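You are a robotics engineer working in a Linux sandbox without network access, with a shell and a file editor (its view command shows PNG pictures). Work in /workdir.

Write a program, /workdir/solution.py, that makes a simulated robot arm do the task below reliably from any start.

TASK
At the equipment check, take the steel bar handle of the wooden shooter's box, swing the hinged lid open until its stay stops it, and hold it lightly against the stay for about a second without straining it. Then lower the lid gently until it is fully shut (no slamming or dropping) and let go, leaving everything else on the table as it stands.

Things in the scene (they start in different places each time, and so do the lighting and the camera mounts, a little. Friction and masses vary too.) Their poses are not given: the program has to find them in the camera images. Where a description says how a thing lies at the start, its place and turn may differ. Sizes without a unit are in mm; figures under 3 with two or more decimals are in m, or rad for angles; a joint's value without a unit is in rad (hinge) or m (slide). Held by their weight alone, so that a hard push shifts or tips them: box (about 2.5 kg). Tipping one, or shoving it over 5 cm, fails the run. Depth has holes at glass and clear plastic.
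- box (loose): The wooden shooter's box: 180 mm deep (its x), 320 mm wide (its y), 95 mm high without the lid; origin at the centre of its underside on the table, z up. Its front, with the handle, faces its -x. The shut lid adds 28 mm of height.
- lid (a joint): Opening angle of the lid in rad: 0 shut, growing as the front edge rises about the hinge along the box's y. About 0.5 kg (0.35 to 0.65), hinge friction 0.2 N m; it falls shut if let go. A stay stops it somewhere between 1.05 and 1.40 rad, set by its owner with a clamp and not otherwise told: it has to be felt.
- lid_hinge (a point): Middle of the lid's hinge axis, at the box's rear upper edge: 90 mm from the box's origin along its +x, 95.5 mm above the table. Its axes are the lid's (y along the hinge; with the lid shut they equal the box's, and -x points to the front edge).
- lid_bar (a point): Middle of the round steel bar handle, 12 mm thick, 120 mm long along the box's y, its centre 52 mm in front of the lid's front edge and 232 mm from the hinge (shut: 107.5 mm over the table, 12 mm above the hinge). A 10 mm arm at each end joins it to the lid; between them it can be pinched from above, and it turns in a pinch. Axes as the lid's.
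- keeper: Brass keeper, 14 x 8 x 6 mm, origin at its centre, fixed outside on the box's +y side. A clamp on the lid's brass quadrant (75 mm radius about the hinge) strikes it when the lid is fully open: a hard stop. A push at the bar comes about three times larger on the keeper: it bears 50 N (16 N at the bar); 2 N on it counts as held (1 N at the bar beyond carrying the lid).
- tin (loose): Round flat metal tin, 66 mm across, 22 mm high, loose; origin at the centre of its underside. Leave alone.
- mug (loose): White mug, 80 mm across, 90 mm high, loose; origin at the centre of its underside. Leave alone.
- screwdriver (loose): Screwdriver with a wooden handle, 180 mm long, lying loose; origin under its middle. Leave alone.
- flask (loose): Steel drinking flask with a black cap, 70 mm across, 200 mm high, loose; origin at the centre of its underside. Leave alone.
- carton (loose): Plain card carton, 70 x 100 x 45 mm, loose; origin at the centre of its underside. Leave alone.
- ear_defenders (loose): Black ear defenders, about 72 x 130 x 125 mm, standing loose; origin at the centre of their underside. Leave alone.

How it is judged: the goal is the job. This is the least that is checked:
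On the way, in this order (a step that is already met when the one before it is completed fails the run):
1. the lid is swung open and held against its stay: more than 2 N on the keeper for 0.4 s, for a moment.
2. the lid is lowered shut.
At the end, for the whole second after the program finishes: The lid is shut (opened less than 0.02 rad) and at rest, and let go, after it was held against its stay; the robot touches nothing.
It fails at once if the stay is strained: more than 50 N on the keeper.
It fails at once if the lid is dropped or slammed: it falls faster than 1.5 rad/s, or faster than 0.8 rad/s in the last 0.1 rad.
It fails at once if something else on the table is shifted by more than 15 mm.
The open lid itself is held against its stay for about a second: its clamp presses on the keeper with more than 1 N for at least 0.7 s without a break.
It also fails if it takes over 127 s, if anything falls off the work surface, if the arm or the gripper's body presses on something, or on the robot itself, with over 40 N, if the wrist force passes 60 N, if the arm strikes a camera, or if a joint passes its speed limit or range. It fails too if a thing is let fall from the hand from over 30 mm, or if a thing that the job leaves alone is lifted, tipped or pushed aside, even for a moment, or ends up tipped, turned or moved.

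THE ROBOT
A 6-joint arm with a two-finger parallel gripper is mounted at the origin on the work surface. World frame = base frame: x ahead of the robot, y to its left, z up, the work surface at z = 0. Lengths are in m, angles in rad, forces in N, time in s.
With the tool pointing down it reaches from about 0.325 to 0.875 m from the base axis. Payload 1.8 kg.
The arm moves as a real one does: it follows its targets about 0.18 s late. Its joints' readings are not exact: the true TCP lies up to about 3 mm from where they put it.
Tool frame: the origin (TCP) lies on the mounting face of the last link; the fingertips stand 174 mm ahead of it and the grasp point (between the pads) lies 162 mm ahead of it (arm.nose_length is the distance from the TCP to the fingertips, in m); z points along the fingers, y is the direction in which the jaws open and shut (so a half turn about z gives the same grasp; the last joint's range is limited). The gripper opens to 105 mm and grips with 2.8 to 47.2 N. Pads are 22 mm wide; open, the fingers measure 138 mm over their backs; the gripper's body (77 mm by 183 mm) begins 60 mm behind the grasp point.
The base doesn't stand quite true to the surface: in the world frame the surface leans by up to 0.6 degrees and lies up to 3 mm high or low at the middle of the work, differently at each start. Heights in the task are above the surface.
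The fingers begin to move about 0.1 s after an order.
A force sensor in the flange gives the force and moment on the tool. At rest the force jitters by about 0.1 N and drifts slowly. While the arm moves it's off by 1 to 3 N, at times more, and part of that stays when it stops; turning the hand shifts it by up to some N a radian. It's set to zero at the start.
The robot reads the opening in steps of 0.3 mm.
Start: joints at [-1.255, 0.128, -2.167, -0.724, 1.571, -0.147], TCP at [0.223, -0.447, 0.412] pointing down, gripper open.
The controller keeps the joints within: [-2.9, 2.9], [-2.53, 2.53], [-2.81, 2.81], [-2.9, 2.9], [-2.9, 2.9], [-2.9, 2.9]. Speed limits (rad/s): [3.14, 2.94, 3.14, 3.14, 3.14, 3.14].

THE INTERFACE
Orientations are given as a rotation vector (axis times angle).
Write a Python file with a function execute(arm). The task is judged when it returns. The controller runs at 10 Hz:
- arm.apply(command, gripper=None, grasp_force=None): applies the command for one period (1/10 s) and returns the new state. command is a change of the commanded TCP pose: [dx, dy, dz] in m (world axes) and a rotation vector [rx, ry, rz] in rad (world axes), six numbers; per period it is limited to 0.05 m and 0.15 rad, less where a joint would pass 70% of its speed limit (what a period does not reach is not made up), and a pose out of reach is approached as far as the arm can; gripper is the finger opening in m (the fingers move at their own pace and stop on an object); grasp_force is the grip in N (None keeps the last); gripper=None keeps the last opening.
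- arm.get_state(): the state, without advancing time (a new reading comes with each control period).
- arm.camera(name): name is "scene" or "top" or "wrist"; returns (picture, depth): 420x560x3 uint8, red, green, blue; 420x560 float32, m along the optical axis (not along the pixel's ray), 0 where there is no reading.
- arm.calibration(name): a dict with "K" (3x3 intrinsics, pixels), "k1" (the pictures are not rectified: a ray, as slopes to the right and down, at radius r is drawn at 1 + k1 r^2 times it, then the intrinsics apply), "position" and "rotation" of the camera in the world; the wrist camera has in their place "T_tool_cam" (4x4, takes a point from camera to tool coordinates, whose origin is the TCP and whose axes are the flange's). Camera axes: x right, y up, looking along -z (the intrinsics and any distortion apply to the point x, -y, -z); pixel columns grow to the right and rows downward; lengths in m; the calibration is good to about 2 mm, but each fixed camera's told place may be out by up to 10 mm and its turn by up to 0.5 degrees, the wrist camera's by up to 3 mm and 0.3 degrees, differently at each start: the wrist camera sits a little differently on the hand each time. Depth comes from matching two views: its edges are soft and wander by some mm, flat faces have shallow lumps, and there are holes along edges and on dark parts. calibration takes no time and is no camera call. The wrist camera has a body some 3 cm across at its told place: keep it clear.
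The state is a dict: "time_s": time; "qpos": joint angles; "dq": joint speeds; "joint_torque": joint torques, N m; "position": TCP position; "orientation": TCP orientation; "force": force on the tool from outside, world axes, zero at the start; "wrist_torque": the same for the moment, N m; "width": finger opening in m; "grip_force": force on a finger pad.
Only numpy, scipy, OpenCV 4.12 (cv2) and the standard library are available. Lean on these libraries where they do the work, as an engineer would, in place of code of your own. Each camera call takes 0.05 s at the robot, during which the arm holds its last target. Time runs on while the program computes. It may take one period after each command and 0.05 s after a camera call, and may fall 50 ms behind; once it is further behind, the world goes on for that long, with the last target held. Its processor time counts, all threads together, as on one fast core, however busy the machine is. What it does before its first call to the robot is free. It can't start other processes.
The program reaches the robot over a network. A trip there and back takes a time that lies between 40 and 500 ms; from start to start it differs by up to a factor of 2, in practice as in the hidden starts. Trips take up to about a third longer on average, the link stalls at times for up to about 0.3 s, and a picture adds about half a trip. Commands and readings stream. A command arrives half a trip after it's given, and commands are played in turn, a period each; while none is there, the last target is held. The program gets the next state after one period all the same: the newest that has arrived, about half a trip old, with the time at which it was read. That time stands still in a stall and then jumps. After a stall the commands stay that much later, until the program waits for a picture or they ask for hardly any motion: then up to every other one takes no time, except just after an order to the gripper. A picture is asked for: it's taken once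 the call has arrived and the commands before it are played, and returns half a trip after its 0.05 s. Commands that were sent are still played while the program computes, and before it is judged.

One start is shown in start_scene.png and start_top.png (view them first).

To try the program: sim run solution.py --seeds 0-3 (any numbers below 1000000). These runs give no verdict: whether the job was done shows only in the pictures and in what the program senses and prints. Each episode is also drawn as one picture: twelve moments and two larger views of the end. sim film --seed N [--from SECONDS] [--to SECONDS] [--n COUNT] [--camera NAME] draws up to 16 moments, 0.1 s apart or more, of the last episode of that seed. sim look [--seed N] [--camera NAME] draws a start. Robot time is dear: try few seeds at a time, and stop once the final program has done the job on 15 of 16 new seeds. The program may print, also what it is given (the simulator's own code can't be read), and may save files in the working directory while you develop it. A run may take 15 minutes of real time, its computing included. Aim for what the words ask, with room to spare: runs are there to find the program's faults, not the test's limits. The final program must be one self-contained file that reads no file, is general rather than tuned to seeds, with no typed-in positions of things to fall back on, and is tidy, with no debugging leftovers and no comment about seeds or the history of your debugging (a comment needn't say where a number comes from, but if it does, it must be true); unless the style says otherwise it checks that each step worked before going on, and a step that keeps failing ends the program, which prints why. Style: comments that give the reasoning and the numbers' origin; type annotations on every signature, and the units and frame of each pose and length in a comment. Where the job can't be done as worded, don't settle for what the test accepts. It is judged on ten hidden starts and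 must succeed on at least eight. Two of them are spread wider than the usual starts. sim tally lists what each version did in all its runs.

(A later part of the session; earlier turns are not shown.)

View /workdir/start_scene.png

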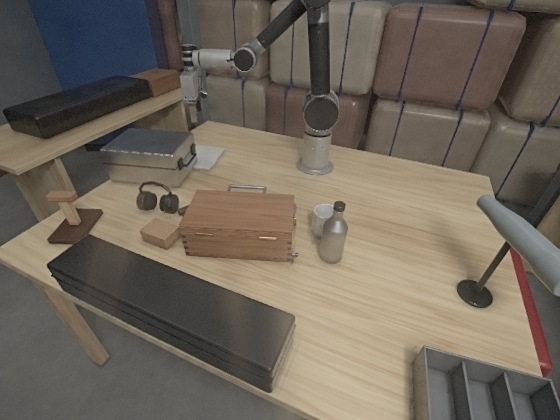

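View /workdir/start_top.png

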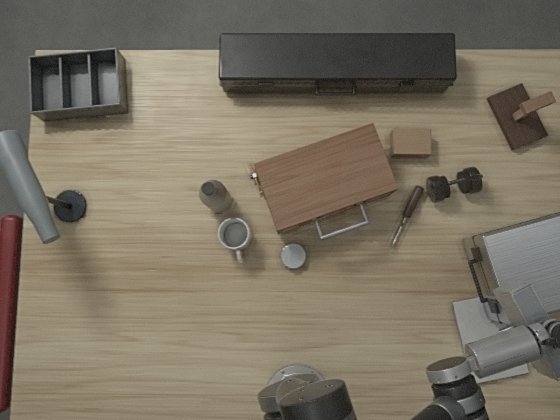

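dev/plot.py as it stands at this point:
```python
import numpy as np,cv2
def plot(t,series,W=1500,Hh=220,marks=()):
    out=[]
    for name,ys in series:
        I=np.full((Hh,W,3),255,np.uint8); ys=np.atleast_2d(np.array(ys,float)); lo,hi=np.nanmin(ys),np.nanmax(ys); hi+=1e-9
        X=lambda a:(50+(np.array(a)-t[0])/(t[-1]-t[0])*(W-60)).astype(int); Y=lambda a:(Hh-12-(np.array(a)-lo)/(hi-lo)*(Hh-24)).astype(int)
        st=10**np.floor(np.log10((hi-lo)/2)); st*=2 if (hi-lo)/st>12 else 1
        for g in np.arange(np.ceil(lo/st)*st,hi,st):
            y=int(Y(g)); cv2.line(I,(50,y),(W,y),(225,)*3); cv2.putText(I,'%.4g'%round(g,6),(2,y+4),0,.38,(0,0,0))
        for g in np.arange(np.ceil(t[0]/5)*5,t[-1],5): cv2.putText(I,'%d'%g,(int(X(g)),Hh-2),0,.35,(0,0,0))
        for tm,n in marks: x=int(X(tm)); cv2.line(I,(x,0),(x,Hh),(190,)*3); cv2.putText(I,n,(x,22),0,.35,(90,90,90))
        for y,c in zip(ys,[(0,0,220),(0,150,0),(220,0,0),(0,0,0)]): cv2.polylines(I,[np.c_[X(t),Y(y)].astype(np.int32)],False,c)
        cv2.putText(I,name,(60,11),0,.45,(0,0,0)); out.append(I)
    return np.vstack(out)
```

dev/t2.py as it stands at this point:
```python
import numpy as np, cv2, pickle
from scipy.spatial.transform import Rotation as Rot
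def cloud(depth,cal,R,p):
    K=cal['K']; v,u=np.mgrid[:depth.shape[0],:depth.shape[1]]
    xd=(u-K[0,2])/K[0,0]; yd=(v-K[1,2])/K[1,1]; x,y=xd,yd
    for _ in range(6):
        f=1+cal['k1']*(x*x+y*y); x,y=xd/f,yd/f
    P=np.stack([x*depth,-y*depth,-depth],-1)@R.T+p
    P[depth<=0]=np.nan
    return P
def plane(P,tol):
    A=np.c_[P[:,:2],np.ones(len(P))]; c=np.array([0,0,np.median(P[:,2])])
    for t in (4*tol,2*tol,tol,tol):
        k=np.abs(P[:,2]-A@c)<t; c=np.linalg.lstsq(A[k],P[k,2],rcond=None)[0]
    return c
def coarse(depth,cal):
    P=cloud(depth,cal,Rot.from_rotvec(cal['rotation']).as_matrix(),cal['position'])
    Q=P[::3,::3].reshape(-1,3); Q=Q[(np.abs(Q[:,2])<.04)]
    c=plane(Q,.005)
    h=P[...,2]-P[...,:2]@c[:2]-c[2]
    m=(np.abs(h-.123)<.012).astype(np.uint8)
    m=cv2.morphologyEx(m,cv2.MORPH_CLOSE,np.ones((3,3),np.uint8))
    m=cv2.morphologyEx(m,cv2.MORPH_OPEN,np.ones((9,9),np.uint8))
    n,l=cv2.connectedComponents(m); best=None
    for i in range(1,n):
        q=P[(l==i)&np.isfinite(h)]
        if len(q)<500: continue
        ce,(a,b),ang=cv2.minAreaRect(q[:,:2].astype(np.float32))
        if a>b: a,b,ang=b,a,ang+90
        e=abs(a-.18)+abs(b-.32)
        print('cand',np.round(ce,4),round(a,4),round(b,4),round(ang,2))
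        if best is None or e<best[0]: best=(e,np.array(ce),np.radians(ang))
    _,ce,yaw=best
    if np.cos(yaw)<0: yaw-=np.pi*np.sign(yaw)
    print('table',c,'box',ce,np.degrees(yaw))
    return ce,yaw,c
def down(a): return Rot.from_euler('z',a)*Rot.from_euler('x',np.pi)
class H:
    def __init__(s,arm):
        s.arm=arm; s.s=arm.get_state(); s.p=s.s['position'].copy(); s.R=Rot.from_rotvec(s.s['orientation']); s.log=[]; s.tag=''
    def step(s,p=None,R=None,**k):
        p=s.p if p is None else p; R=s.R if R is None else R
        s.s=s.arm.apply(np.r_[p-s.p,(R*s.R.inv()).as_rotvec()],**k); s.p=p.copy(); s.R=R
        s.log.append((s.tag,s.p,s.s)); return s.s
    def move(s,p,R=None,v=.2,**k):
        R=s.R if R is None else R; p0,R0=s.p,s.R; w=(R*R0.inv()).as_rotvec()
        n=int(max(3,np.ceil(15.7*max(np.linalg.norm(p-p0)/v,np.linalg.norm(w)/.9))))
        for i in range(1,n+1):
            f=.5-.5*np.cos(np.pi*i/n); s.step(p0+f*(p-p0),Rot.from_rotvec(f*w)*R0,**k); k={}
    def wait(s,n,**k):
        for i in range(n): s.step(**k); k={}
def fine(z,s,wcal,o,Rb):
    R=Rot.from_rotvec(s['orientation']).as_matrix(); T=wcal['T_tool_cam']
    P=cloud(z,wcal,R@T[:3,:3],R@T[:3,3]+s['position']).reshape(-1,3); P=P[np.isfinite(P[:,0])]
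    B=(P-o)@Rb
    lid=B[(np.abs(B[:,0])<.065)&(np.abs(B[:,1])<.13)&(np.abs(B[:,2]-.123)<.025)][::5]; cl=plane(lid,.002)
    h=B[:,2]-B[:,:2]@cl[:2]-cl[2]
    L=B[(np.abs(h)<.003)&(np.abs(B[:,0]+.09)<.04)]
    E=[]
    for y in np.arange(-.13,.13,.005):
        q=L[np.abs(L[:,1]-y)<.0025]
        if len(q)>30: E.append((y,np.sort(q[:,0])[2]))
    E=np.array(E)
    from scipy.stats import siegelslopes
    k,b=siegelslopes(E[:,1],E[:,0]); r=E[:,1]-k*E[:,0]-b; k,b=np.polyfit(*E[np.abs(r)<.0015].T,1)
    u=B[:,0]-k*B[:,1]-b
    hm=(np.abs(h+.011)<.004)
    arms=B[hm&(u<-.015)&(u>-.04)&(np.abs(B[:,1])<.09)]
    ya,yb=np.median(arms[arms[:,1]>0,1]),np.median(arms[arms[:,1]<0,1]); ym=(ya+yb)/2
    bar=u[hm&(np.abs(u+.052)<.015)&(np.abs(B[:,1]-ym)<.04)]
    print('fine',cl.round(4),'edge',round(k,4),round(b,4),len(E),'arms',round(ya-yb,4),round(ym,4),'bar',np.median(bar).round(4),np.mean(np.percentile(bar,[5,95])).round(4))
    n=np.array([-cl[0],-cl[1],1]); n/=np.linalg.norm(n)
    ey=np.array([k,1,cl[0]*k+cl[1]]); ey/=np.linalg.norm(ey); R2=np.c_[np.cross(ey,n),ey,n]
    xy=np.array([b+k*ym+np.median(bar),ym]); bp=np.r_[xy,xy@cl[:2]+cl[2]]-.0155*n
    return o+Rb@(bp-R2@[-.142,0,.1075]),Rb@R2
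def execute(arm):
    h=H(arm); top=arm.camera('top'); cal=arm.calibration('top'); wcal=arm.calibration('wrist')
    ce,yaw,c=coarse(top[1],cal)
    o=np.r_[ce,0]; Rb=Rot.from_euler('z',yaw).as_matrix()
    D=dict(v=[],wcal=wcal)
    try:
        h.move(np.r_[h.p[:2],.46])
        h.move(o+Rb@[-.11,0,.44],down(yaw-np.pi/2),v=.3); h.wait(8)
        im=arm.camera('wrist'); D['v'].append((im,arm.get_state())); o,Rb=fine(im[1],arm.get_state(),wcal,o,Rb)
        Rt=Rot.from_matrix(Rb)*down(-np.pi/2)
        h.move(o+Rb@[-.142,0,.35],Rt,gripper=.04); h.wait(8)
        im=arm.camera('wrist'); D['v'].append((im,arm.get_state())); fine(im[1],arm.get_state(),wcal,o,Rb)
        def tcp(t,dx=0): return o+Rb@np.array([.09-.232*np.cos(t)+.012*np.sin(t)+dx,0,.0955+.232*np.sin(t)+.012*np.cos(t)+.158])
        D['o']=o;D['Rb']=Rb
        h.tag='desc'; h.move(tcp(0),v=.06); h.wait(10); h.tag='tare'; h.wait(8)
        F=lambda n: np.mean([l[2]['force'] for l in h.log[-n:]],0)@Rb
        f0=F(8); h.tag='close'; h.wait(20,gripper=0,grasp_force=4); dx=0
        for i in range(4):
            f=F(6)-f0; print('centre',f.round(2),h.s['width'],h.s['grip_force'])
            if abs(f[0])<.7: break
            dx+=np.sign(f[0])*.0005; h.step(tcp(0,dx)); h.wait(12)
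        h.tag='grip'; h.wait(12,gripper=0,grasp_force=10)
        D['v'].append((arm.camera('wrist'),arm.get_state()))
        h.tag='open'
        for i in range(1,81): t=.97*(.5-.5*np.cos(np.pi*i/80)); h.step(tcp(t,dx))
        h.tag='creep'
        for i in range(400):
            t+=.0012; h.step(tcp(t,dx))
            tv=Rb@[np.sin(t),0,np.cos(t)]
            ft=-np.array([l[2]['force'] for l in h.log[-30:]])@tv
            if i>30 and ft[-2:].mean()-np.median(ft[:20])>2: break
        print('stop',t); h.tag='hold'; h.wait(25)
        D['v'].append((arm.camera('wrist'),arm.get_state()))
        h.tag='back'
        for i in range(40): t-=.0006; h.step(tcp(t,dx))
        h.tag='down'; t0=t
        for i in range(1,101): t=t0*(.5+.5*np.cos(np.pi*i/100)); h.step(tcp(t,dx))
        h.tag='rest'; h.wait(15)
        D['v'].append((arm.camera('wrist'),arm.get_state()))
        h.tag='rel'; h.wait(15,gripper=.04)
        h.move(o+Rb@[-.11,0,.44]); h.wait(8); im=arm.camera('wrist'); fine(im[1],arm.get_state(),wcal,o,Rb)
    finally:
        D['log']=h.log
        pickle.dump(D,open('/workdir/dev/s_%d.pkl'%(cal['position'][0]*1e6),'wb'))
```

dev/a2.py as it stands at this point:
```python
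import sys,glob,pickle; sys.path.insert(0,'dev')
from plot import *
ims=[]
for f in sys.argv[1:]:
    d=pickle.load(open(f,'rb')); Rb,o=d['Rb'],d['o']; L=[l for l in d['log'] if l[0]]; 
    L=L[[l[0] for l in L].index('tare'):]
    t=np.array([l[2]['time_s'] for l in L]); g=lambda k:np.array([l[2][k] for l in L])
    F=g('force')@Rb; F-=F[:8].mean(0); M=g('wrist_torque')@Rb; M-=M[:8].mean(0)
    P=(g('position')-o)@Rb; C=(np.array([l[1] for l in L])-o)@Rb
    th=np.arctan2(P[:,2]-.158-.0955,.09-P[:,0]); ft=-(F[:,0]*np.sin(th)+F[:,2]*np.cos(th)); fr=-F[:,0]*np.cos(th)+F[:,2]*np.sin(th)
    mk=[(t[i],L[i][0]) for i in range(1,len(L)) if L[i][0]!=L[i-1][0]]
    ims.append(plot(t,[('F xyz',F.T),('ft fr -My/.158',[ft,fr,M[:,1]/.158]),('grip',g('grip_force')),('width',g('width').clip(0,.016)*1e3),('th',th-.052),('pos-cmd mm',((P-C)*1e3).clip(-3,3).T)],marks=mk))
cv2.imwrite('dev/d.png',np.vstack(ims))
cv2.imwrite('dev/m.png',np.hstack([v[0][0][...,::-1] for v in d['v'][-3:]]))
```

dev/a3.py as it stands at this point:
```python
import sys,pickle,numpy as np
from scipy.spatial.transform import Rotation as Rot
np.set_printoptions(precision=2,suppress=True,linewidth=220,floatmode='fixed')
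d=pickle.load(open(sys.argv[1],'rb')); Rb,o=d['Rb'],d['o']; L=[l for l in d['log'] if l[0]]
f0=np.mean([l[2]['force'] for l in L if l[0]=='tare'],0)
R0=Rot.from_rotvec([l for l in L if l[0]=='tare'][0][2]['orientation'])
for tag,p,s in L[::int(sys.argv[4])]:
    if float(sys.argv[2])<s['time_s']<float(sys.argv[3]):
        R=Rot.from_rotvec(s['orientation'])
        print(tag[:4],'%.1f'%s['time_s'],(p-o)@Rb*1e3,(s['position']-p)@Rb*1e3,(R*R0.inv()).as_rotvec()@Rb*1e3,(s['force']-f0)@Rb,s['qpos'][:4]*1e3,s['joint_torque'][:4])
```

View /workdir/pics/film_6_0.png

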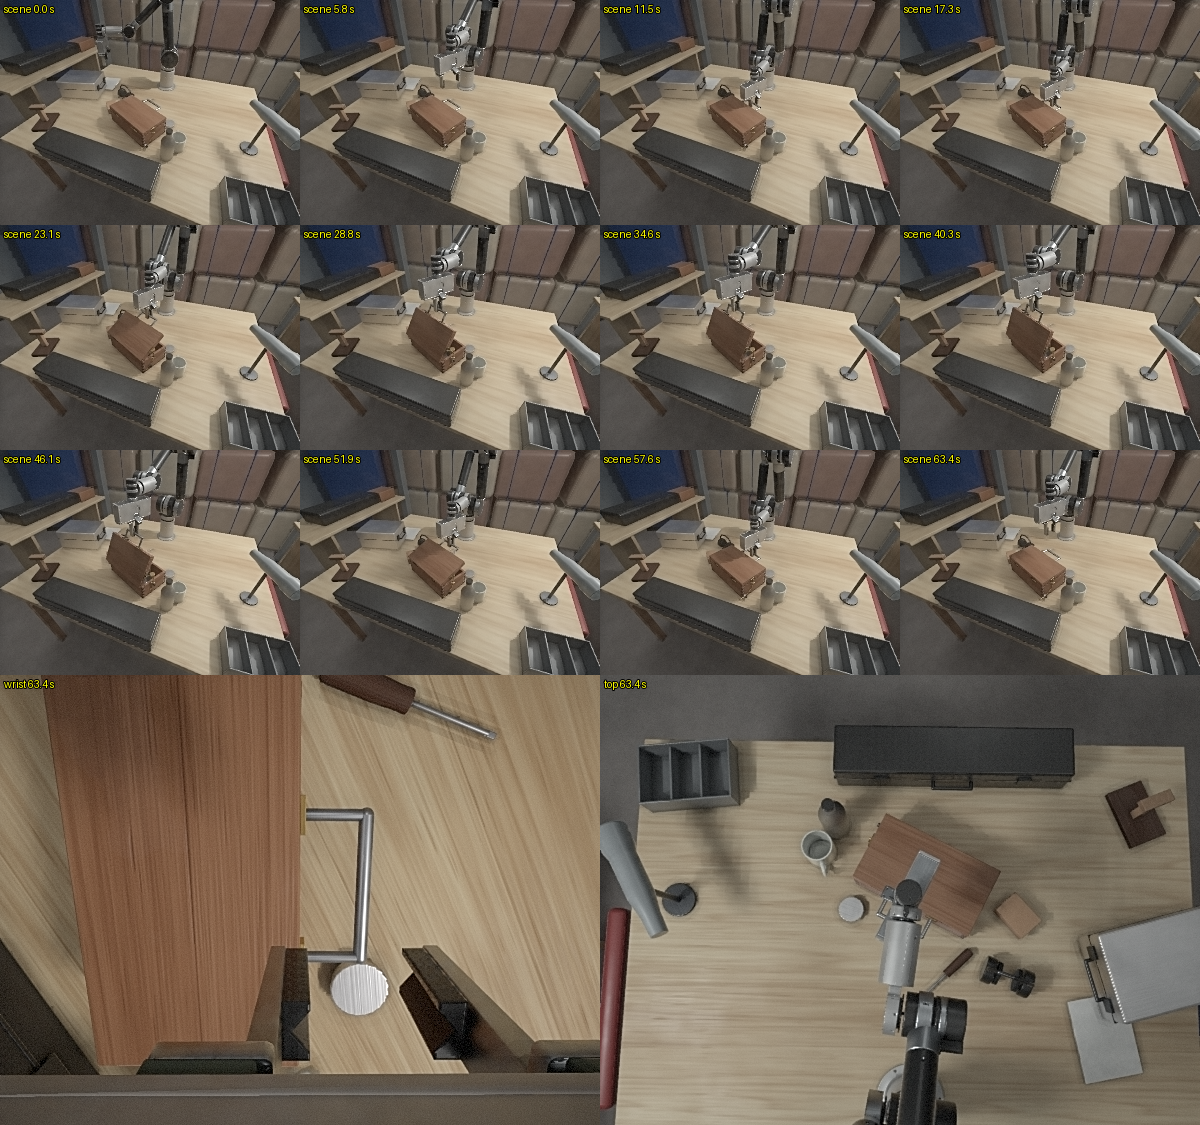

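```bash
cd /workdir; cat dev/base.py > dev/t3.py; cat >> dev/t3.py <<'E'
def execute(arm):
    h=H(arm); top=arm.camera('top'); cal=arm.calibration('top'); wcal=arm.calibration('wrist')
    ce,yaw,c=coarse(top[1],cal)
    o=np.r_[ce,0]; Rb=Rot.from_euler('z',yaw).as_matrix()
    D=dict(v=[],wcal=wcal)
    try:
        h.move(np.r_[h.p[:2],.46])
        h.move(o+Rb@[-.125,0,.42],down(yaw-np.pi/2),v=.3,gripper=.04); h.wait(12)
        im=arm.camera('wrist'); D['v'].append((im,arm.get_state())); o,Rb=fine(im[1],arm.get_state(),wcal,o,Rb)
        T=wcal['T_tool_cam']; P=cloud(im[1],wcal,T[:3,:3],T[:3,3]).reshape(-1,3)
        P=P[(P[:,2]>.145)&(P[:,2]<.168)&(np.abs(P[:,0]-.011)<.004)&(np.abs(P[:,1])<.05)]
        fo=(np.median(P[P[:,1]>0,1])+np.median(P[P[:,1]<0,1]))/2; print('finger',fo)
        o=o+Rb@[fo,0,0]
        Rt=Rot.from_matrix(Rb)*down(-np.pi/2)
        h.move(o+Rb@[-.142,0,.33],Rt); h.wait(8)
        im=arm.camera('wrist'); D['v'].append((im,arm.get_state())); fine(im[1],arm.get_state(),wcal,o,Rb)
        A0=np.arctan2(12,232); S=dict(dr=0,dy=0)
        def tcp(t): r=.23231+S['dr']; return o+Rb@np.array([.09-r*np.cos(t+A0),S['dy'],.0955+r*np.sin(t+A0)+.158])
        D['o']=o;D['Rb']=Rb
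        h.tag='desc'; h.move(tcp(0),v=.06); h.wait(10,gripper=.02,grasp_force=6); h.tag='tare'; h.wait(8)
        F=lambda n: np.mean([l[2]['force'] for l in h.log[-n:]],0)@Rb
        f0=F(8); h.tag='close'
        for w in np.arange(.02,.010,-.0004): h.step(gripper=w)
        h.wait(10,gripper=0)
        FT=[]
        def go(t,**k):
            s=h.s; g=(s['position']+Rot.from_rotvec(s['orientation']).apply([0,0,.158])-o)@Rb
            a=np.arctan2(g[2]-.0955,.09-g[0]); f=F(1)-f0
            fr=-f[0]*np.cos(a)+f[2]*np.sin(a); FT.append(-f[0]*np.sin(a)-f[2]*np.cos(a))
            S['dr']+=np.clip(fr,-6,6)*2e-5; S['dy']+=np.clip(f[1],-6,6)*2e-5
            h.step(tcp(t),**k)
        h.tag='open'; t=0;v=0;low=False
        while t<1.0:
            v=min(v*1.1+.0004,.08,np.sqrt(.012**2+2*.03*(1-t))); t+=v*.1
            if t>.7 and not low: low=True; go(t,gripper=0,grasp_force=2.8)
            else: go(t)
        h.tag='creep'
        for i in range(400):
            t+=.0012; go(t)
            if i>15 and np.mean(FT[-2:])-np.median(FT[-25:-8])>1.5: break
        print('stop',t); h.tag='hold'
        for i in range(20): go(t)
        h.tag='push'
        for i in range(15): t+=.0008; go(t)
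        for i in range(10): go(t)
        h.tag='down'; v=0
        while t>0:
            v=min(v*1.06+.0004,.08,np.sqrt(.012**2+2*.03*t)); t-=v*.1
            if t<.8 and low: low=False; go(t,gripper=0,grasp_force=6)
            else: go(t)
        h.tag='rest'
        for i in range(12): go(t)
        D['v'].append((arm.camera('wrist'),arm.get_state()))
        h.tag='rel'; h.wait(15,gripper=.04); print(S)
        h.move(o+Rb@[-.125,0,.42]); h.wait(12); im=arm.camera('wrist'); fine(im[1],arm.get_state(),wcal,o-Rb@[fo,0,0],Rb)
    finally:
        D['log']=h.log
        pickle.dump(D,open('/workdir/dev/s_%d.pkl'%(cal['position'][0]*1e6),'wb'))
E
python3 - <<'E'
s=open('/workdir/dev/a2.py').read()
s=s.replace("    th=np.arctan2(P[:,2]-.158-.0955,.09-P[:,0]);","    from scipy.spatial.transform import Rotation as Rot\n    G=(g('position')+Rot.from_rotvec(g('orientation')).apply([0,0,.158])-o)@Rb; rr=np.hypot(G[:,2]-.0955,.09-G[:,0])-.2323; rc=np.hypot(C[:,2]-.158-.0955,.09-C[:,0])-.2323\n    th=np.arctan2(G[:,2]-.0955,.09-G[:,0]);")
s=s.replace("('grip',g('grip_force')),('width',g('width').clip(0,.016)*1e3)","('width grip',[g('width').clip(0,.02)*1e3,g('grip_force')]),('tau',g('joint_torque')[:,:4].T)").replace("('pos-cmd mm',((P-C)*1e3).clip(-3,3).T)","('r rcmd y ycmd',(np.array([rr,rc,G[:,1],C[:,1]])*1e3).clip(-9,9))")
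open('/workdir/dev/a2.py','w').write(s)
E
sim run dev/t3.py --seeds 1; python3 dev/a2.py dev/s_346864.pkl;  python3 dev/a3.py dev/s_346864.pkl 13 18 1 | cut -c1-120
```

View /workdir/dev/d.png

```text
seed 1: ran (87.33 s, 0.38 s of it while the program computed)
  peaks (forces smoothed over 0.04 s; joint_speed as a share of its limit): {'wrist_N': 36.47, 'joint_speed': 0.32}
  printed:
    cand [0.6143 0.0989] 0.1789 0.3095 176.05
    table [-0.0091746   0.00658141  0.00932384] box [0.61432898 0.0989427 ] -3.9481811523437518
    fine [-0.0121 -0.0025  0.1207] edge 0.0333 -0.0804 46 arms 0.1178 -0.0116 bar -0.052 -0.0521
    finger -0.0017358197535185683
    fine [-0.0011 -0.0002  0.1224] edge 0.0004 -0.0888 35 arms 0.1177 0.0005 bar -0.0512 -0.0514
    stop 1.2841498194068262
    {'dr': np.float64(0.004260605857497704), 'dy': np.float64(0.0010525100245489729)}
    fine [ 6.00e-04 -1.00e-04  1.23e-01] edge 0.0132 -0.091 47 arms 0.1198 0.0017 bar -0.0528 -0.0532
seed 1 drawn, picture: /workdir/pics/film_7_1.png
1 run
clos 13.1 [-142.00   -0.00  265.50] [ 0.05 -0.11  0.91] [-0.01  0.09 -0.00] [ 0.08 -0.18  0.30] [   49.21   515.90 -2348
clos 13.2 [-142.00   -0.00  265.50] [ 0.05 -0.11  0.92] [-0.01  0.09 -0.00] [-0.23  0.39  0.35] [   49.21   515.89 -2348
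clos 13.3 [-142.00   -0.00  265.50] [ 0.05 -0.11  0.91] [-0.01  0.09  0.00] [-0.06  0.29  0.04] [   49.21   515.90 -2348
clos 13.4 [-142.00   -0.00  265.50] [ 0.05 -0.11  0.91] [-0.01  0.10 -0.00] [0.27 0.04 0.45] [   49.21   515.90 -2348.25
clos 13.5 [-142.00   -0.00  265.50] [ 0.05 -0.11  0.91] [-0.01  0.09 -0.00] [ 0.17 -0.01  0.39] [   49.21   515.90 -2348
clos 13.6 [-142.00   -0.00  265.50] [ 0.05 -0.11  0.92] [-0.01  0.09 -0.00] [-0.03 -0.05  0.25] [   49.21   515.89 -2348
clos 13.7 [-142.00   -0.00  265.50] [ 0.05 -0.11  0.92] [-0.01  0.09 -0.00] [0.13 0.02 0.38] [   49.21   515.89 -2348.24
clos 13.8 [-142.00   -0.00  265.50] [ 0.05 -0.11  0.92] [-0.01  0.09 -0.01] [-0.05  0.13  0.17] [   49.20   515.90 -2348
clos 13.9 [-142.00   -0.00  265.50] [ 0.05 -0.11  0.92] [-0.01  0.09 -0.00] [0.21 0.36 0.13] [   49.21   515.90 -2348.24
clos 14.0 [-142.00   -0.00  265.50] [ 0.05 -0.11  0.91] [-0.01  0.09 -0.00] [-0.33 -0.24 -0.12] [   49.21   515.90 -2348
clos 14.1 [-142.00   -0.00  265.50] [ 0.05 -0.11  0.92] [-0.01  0.09  0.00] [-0.16 -0.15  0.48] [   49.21   515.89 -2348
clos 14.2 [-142.00   -0.00  265.50] [ 0.05 -0.11  0.91] [-0.01  0.10  0.00] [ 0.15 -0.20  0.19] [   49.21   515.90 -2348
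clos 14.3 [-142.00   -0.00  265.50] [ 0.05 -0.11  0.92] [-0.01  0.09 -0.00] [ 0.03 -0.09  0.06] [   49.20   515.90 -2348
clos 14.4 [-142.00   -0.00  265.50] [ 0.05 -0.11  0.91] [-0.01  0.09 -0.00] [-0.14  0.02 -0.02] [   49.20   515.90 -2348
clos 14.5 [-142.00   -0.00  265.50] [ 0.10 -0.11  0.96] [-0.02 -0.07 -0.03] [ 2.69  0.36 -1.38] [   49.19   515.91 -2348
clos 14.6 [-142.00   -0.00  265.50] [ 0.19 -0.36  0.97] [ 0.29 -0.10 -0.56] [ 3.73  2.95 -1.94] [   48.64   515.91 -2348
clos 14.7 [-142.00   -0.00  265.50] [ 0.21 -0.43  0.97] [ 0.41 -0.05 -0.73] [ 3.73  4.28 -1.75] [   48.48   515.91 -2348
clos 14.8 [-142.00   -0.00  265.50] [ 0.21 -0.43  0.97] [ 0.41 -0.05 -0.73] [ 3.72  4.45 -1.65] [   48.48   515.91 -2348
clos 14.9 [-142.00   -0.00  265.50] [ 0.21 -0.43  0.97] [ 0.41 -0.05 -0.73] [ 3.30  4.34 -2.03] [   48.48   515.91 -2348
clos 15.0 [-142.00   -0.00  265.50] [ 0.21 -0.43  0.97] [ 0.41 -0.05 -0.73] [ 3.54  4.40 -1.94] [   48.48   515.91 -2348
clos 15.1 [-142.00   -0.00  265.50] [ 0.21 -0.43  0.97] [ 0.42 -0.05 -0.73] [ 3.52  4.46 -1.68] [   48.48   515.91 -2348
clos 15.2 [-142.00   -0.00  265.50] [ 0.21 -0.43  0.97] [ 0.41 -0.04 -0.72] [ 3.35  4.38 -1.76] [   48.48   515.91 -2348
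clos 15.3 [-142.00   -0.00  265.50] [ 0.21 -0.43  0.97] [ 0.41 -0.05 -0.72] [ 3.27  4.43 -1.59] [   48.48   515.91 -2348
clos 15.4 [-142.00   -0.00  265.50] [ 0.21 -0.43  0.97] [ 0.42 -0.05 -0.72] [ 3.54  4.08 -1.55] [   48.48   515.91 -2348
clos 15.5 [-142.00   -0.00  265.50] [ 0.21 -0.43  0.97] [ 0.41 -0.05 -0.73] [ 3.73  4.23 -1.71] [   48.48   515.91 -2348
open 15.6 [-141.92    0.08  265.51] [ 0.13 -0.51  0.96] [ 0.42 -0.05 -0.73] [ 3.49  4.29 -1.97] [   48.48   515.91 -2348
open 15.7 [-141.85    0.17  265.52] [ 0.06 -0.60  0.95] [ 0.42 -0.04 -0.72] [ 3.44  4.17 -1.89] [   48.48   515.91 -2348
open 15.8 [-141.78    0.25  265.55] [-0.01 -0.68  0.92] [ 0.41 -0.05 -0.73] [ 3.79  4.44 -1.71] [   48.48   515.91 -2348
open 15.9 [-141.70    0.34  265.59] [-0.09 -0.77  0.88] [ 0.42 -0.05 -0.73] [ 3.64  4.05 -1.92] [   48.48   515.91 -2348
open 16.0 [-141.62    0.42  265.64] [-0.17 -0.85  0.83] [ 0.41 -0.05 -0.73] [ 3.40  4.61 -1.82] [   48.48   515.91 -2348
open 16.1 [-141.55    0.52  265.71] [-0.24 -0.94  0.76] [ 0.42 -0.05 -0.73] [ 3.39  4.42 -1.85] [   48.48   515.91 -2348
open 16.2 [-141.47    0.60  265.79] [-0.32 -1.03  0.67] [ 0.41 -0.05 -0.73] [ 3.74  4.35 -1.68] [   48.48   515.91 -2348
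open 16.3 [-141.39    0.69  265.89] [-0.40 -1.12  0.57] [ 0.41 -0.05 -0.72] [ 3.28  4.29 -1.75] [   48.48   515.91 -2348
open 16.4 [-141.32    0.78  266.02] [-0.47 -1.20  0.45] [ 0.41 -0.05 -0.73] [ 3.45  4.11 -1.76] [   48.48   515.91 -2348
open 16.5 [-141.24    0.86  266.16] [-0.55 -1.29  0.31] [ 0.42 -0.05 -0.73] [ 3.60  4.38 -1.65] [   48.48   515.91 -2348
open 16.6 [-141.15    0.95  266.33] [-0.64 -1.37  0.14] [ 0.42 -0.06 -0.73] [ 3.27  4.24 -1.76] [   48.48   515.90 -2348
open 16.7 [-141.08    1.03  266.52] [-0.71 -1.46 -0.05] [ 0.41 -0.05 -0.73] [ 3.56  4.29 -2.02] [   48.48   515.91 -2348
open 16.8 [-140.99    1.12  266.74] [-0.80 -1.55 -0.28] [ 0.42 -0.05 -0.73] [ 3.32  4.11 -1.79] [   48.48   515.91 -2348
open 16.9 [-140.91    1.20  267.00] [-0.88 -1.63 -0.53] [ 0.42 -0.05 -0.73] [ 3.76  4.12 -1.74] [   48.48   515.91 -2348
open 17.0 [-140.81    1.28  267.29] [-0.98 -1.71 -0.82] [ 0.41 -0.05 -0.73] [ 3.68  4.21 -1.83] [   48.48   515.91 -2348
open 17.1 [-140.72    1.37  267.61] [-1.07 -1.79 -1.15] [ 0.42 -0.05 -0.72] [ 3.35  4.15 -2.10] [   48.48   515.91 -2348
open 17.2 [-140.63    1.45  267.98] [-1.16 -1.88 -1.51] [ 0.41 -0.05 -0.73] [ 3.31  3.77 -1.91] [   48.48   515.90 -2348
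open 17.3 [-140.53    1.52  268.40] [-1.26 -1.95 -1.93] [ 0.42 -0.05 -0.73] [ 3.63  4.31 -1.90] [   48.48   515.91 -2348
open 17.4 [-140.43    1.61  268.87] [-1.36 -2.04 -2.40] [ 0.42 -0.05 -0.73] [ 3.85  4.13 -1.98] [   48.48   515.91 -2348
open 17.5 [-140.31    1.69  269.39] [-1.48 -2.12 -2.92] [ 0.41 -0.04 -0.73] [ 3.38  4.34 -1.86] [   48.48   515.91 -2348
open 17.6 [-140.20    1.78  269.97] [-1.59 -2.21 -3.51] [ 0.42 -0.05 -1.35] [ 3.52  4.19 -1.57] [   48.48   515.91 -2348
open 17.7 [-140.08    1.86  270.63] [-1.71 -2.29 -4.16] [ 0.41 -0.05 -1.36] [ 3.33  4.36 -1.79] [   48.48   515.91 -2348
open 17.8 [-139.96    1.95  271.35] [-1.80 -2.39 -4.94] [ 0.28  0.40 -1.37] [4.87 3.73 2.06] [   48.46   515.82 -2347.92
open 17.9 [-139.80    2.03  272.16] [-1.93 -2.46 -5.78] [ 0.23  0.70 -1.37] [6.84 4.33 4.30] [   48.46   515.76 -2347.78
open 18.0 [-139.60    2.11  273.05] [-2.17 -2.58 -6.66] [-0.15  1.59 -1.41] [8.02 2.50 2.25] [   48.42   515.05 -2347.72
```

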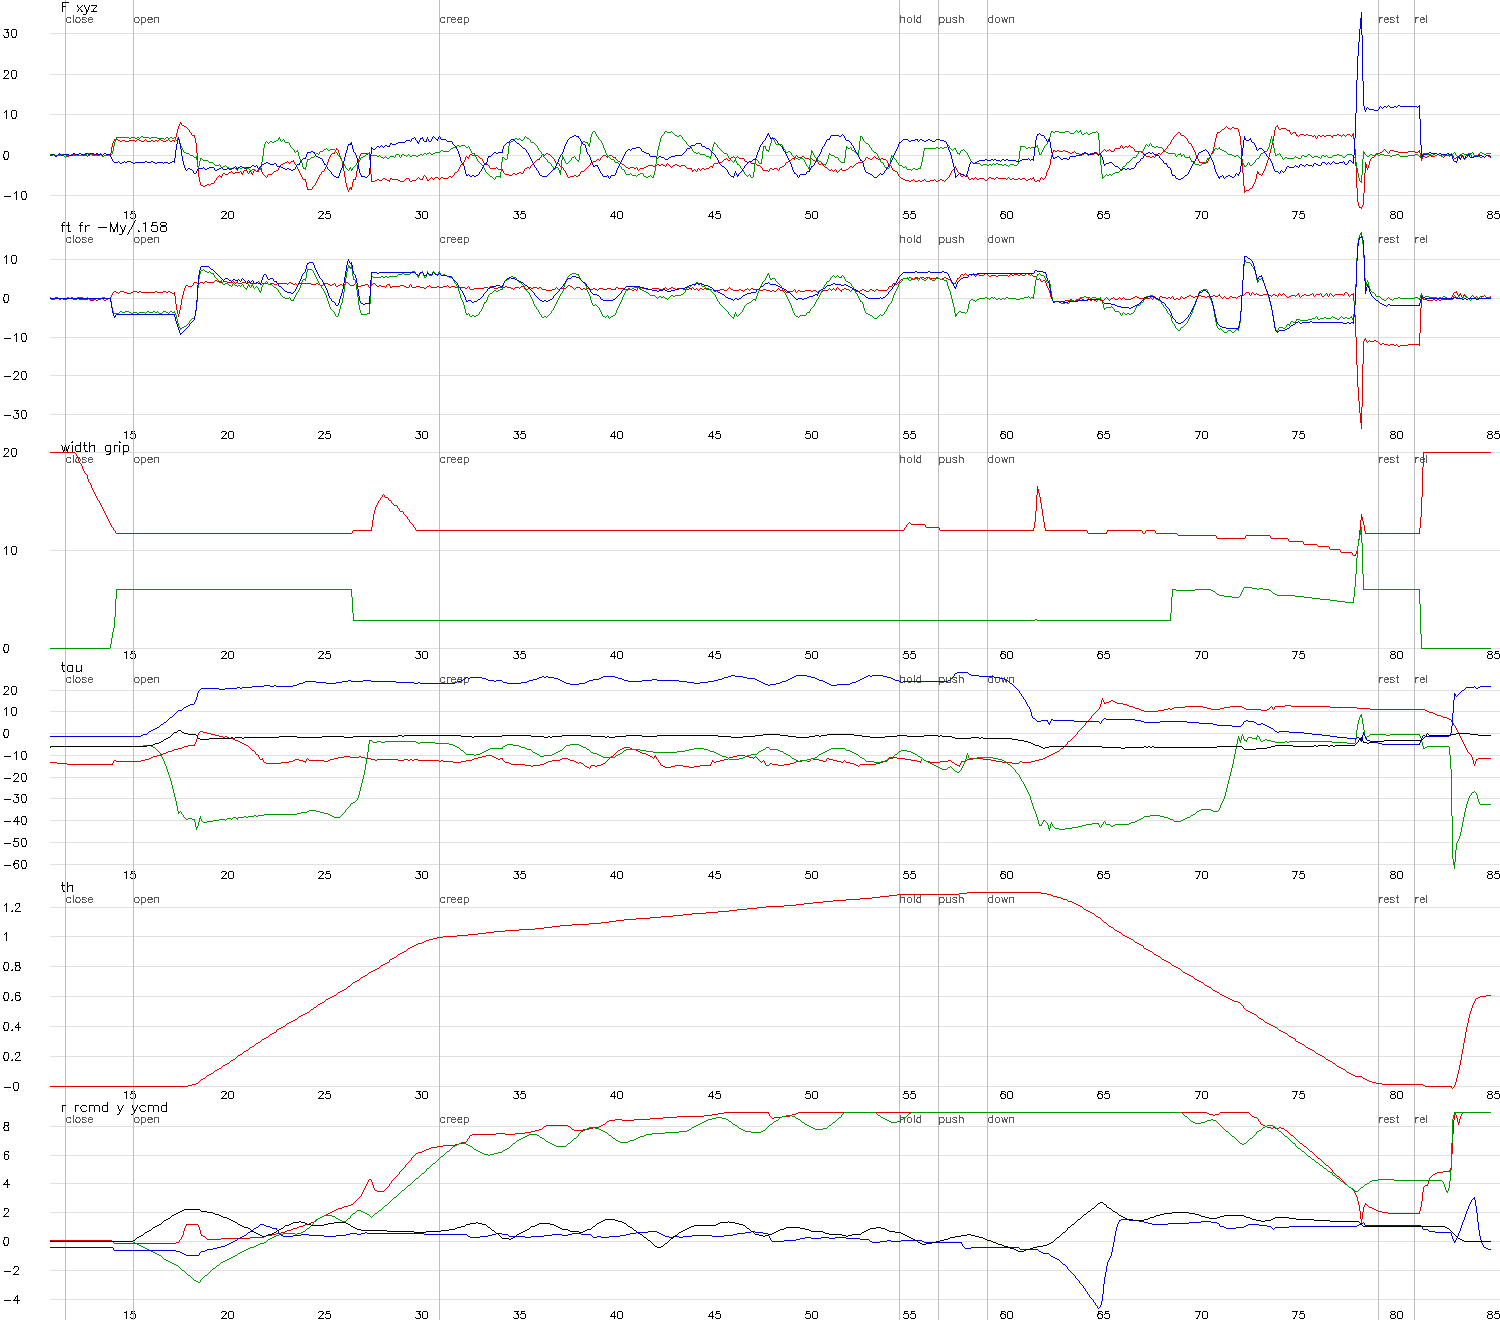

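```bash
cd /workdir; cat > dev/kin.py <<'E'
import sys,glob,pickle; sys.path.insert(0,'dev')
from plot import *
from scipy.spatial.transform import Rotation as Rot
from scipy.optimize import least_squares
np.set_printoptions(precision=4,suppress=True,linewidth=200)
S=[l[2] for f in glob.glob('dev/[vs]_*.pkl') for l in pickle.load(open(f,'rb'))['log']][::3]
q=np.array([s['qpos'] for s in S]); P=np.array([s['position'] for s in S]); R=Rot.from_rotvec([s['orientation'] for s in S])
print(q.min(0),q.max(0))
p=Rot.from_euler('z',-q[:,0]).apply(P); Rl=Rot.from_euler('z',-q[:,0])*R
print(p[::150],q[::150],Rl.as_matrix()[0])
for s3 in (1,-1):
  for s4 in (1,-1):
    a=q[:,1]; b=a+s3*q[:,2]; c=b+s4*q[:,3]
    A=np.c_[np.ones(len(q)),np.sin(a),np.cos(a),np.sin(b),np.cos(b),np.sin(c),np.cos(c)]
    x=np.linalg.lstsq(A,p,rcond=None)[0]; print(s3,s4,(A@x-p).std(0),c.mean(),c.std()); print(x.T)
d=pickle.load(open('dev/s_346864.pkl','rb'))
im=d['v'][0][0][0][230:400,200:500,::-1]; im2=d['v'][2][0][0][230:400,200:500,::-1]
cv2.imwrite('dev/m.png',cv2.resize(np.uint8(255*(np.vstack([im,im2])/255)**.6),None,fx=4,fy=4,interpolation=cv2.INTER_CUBIC))
E
python3 dev/kin.py
```

View /workdir/dev/m.png

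```text
[-1.2547 -0.2325 -2.5431 -1.4354  1.5657 -0.1505] [ 0.0747  0.5159 -1.4982 -0.3228  1.5759  1.9366]
[[0.4944 0.0731 0.4116]
 [0.6077 0.073  0.465 ]
 [0.4826 0.073  0.2686]
 [0.5501 0.0731 0.4733]] [[-1.2547  0.1288 -2.1679 -0.7237  1.5708 -0.1467]
 [ 0.0201  0.3018 -1.7309 -0.4494  1.5679  1.6925]
 [ 0.053   0.5097 -2.3578 -1.2938  1.5677  1.7259]
 [-0.1917  0.1601 -1.9006 -0.4947  1.572   1.8424]] [[ 0.9893  0.1462 -0.0022]
 [ 0.1462 -0.9893  0.    ]
 [-0.0021 -0.0003 -1.    ]]
1 1 [0.0012 0.0001 0.0018] -2.5672483225525182 0.5966855466605259
[[ 0.1427  0.0141  0.4863  0.0966  0.3006 -0.0265 -0.0839]
 [ 0.0723 -0.0042  0.     -0.0038  0.0023  0.0022  0.0002]
 [ 0.366  -0.8308  0.0426 -0.4855  0.3512  0.2022  0.0987]]
1 -1 [0.0043 0.0001 0.0071] -1.1200652153609032 0.36411317832763024
[[ 2.6077 -0.1588 -2.9296 -0.0425  0.2274 -0.8835  0.0683]
 [ 0.0486  0.0005  0.0331 -0.0002 -0.0002  0.0089 -0.0003]
 [-4.8917  0.0802  7.2719 -0.0636  0.2202  1.8645 -0.2731]]
-1 1 [0.     0.0001 0.    ] 1.5759490084426195 0.008071840148431412
[[ 0.      0.3937 -0.      0.3212 -0.      0.2037  0.0422]
 [ 0.2628 -0.0001  0.0023 -0.001   0.0009 -0.1906  0.0038]
 [ 0.2768  0.      0.3937  0.      0.3212 -0.042   0.2037]]
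-1 -1 [0.0002 0.0001 0.001 ] 3.023132115634235 0.7017369861201511
[[ 0.2447  0.3935  0.0099  0.2778  0.0515 -0.003  -0.0163]
 [ 0.0846 -0.      0.0026 -0.0125  0.0139 -0.0005 -0.0046]
 [ 0.4359 -0.0009  0.44   -0.2118  0.5726 -0.0147 -0.08  ]]
```

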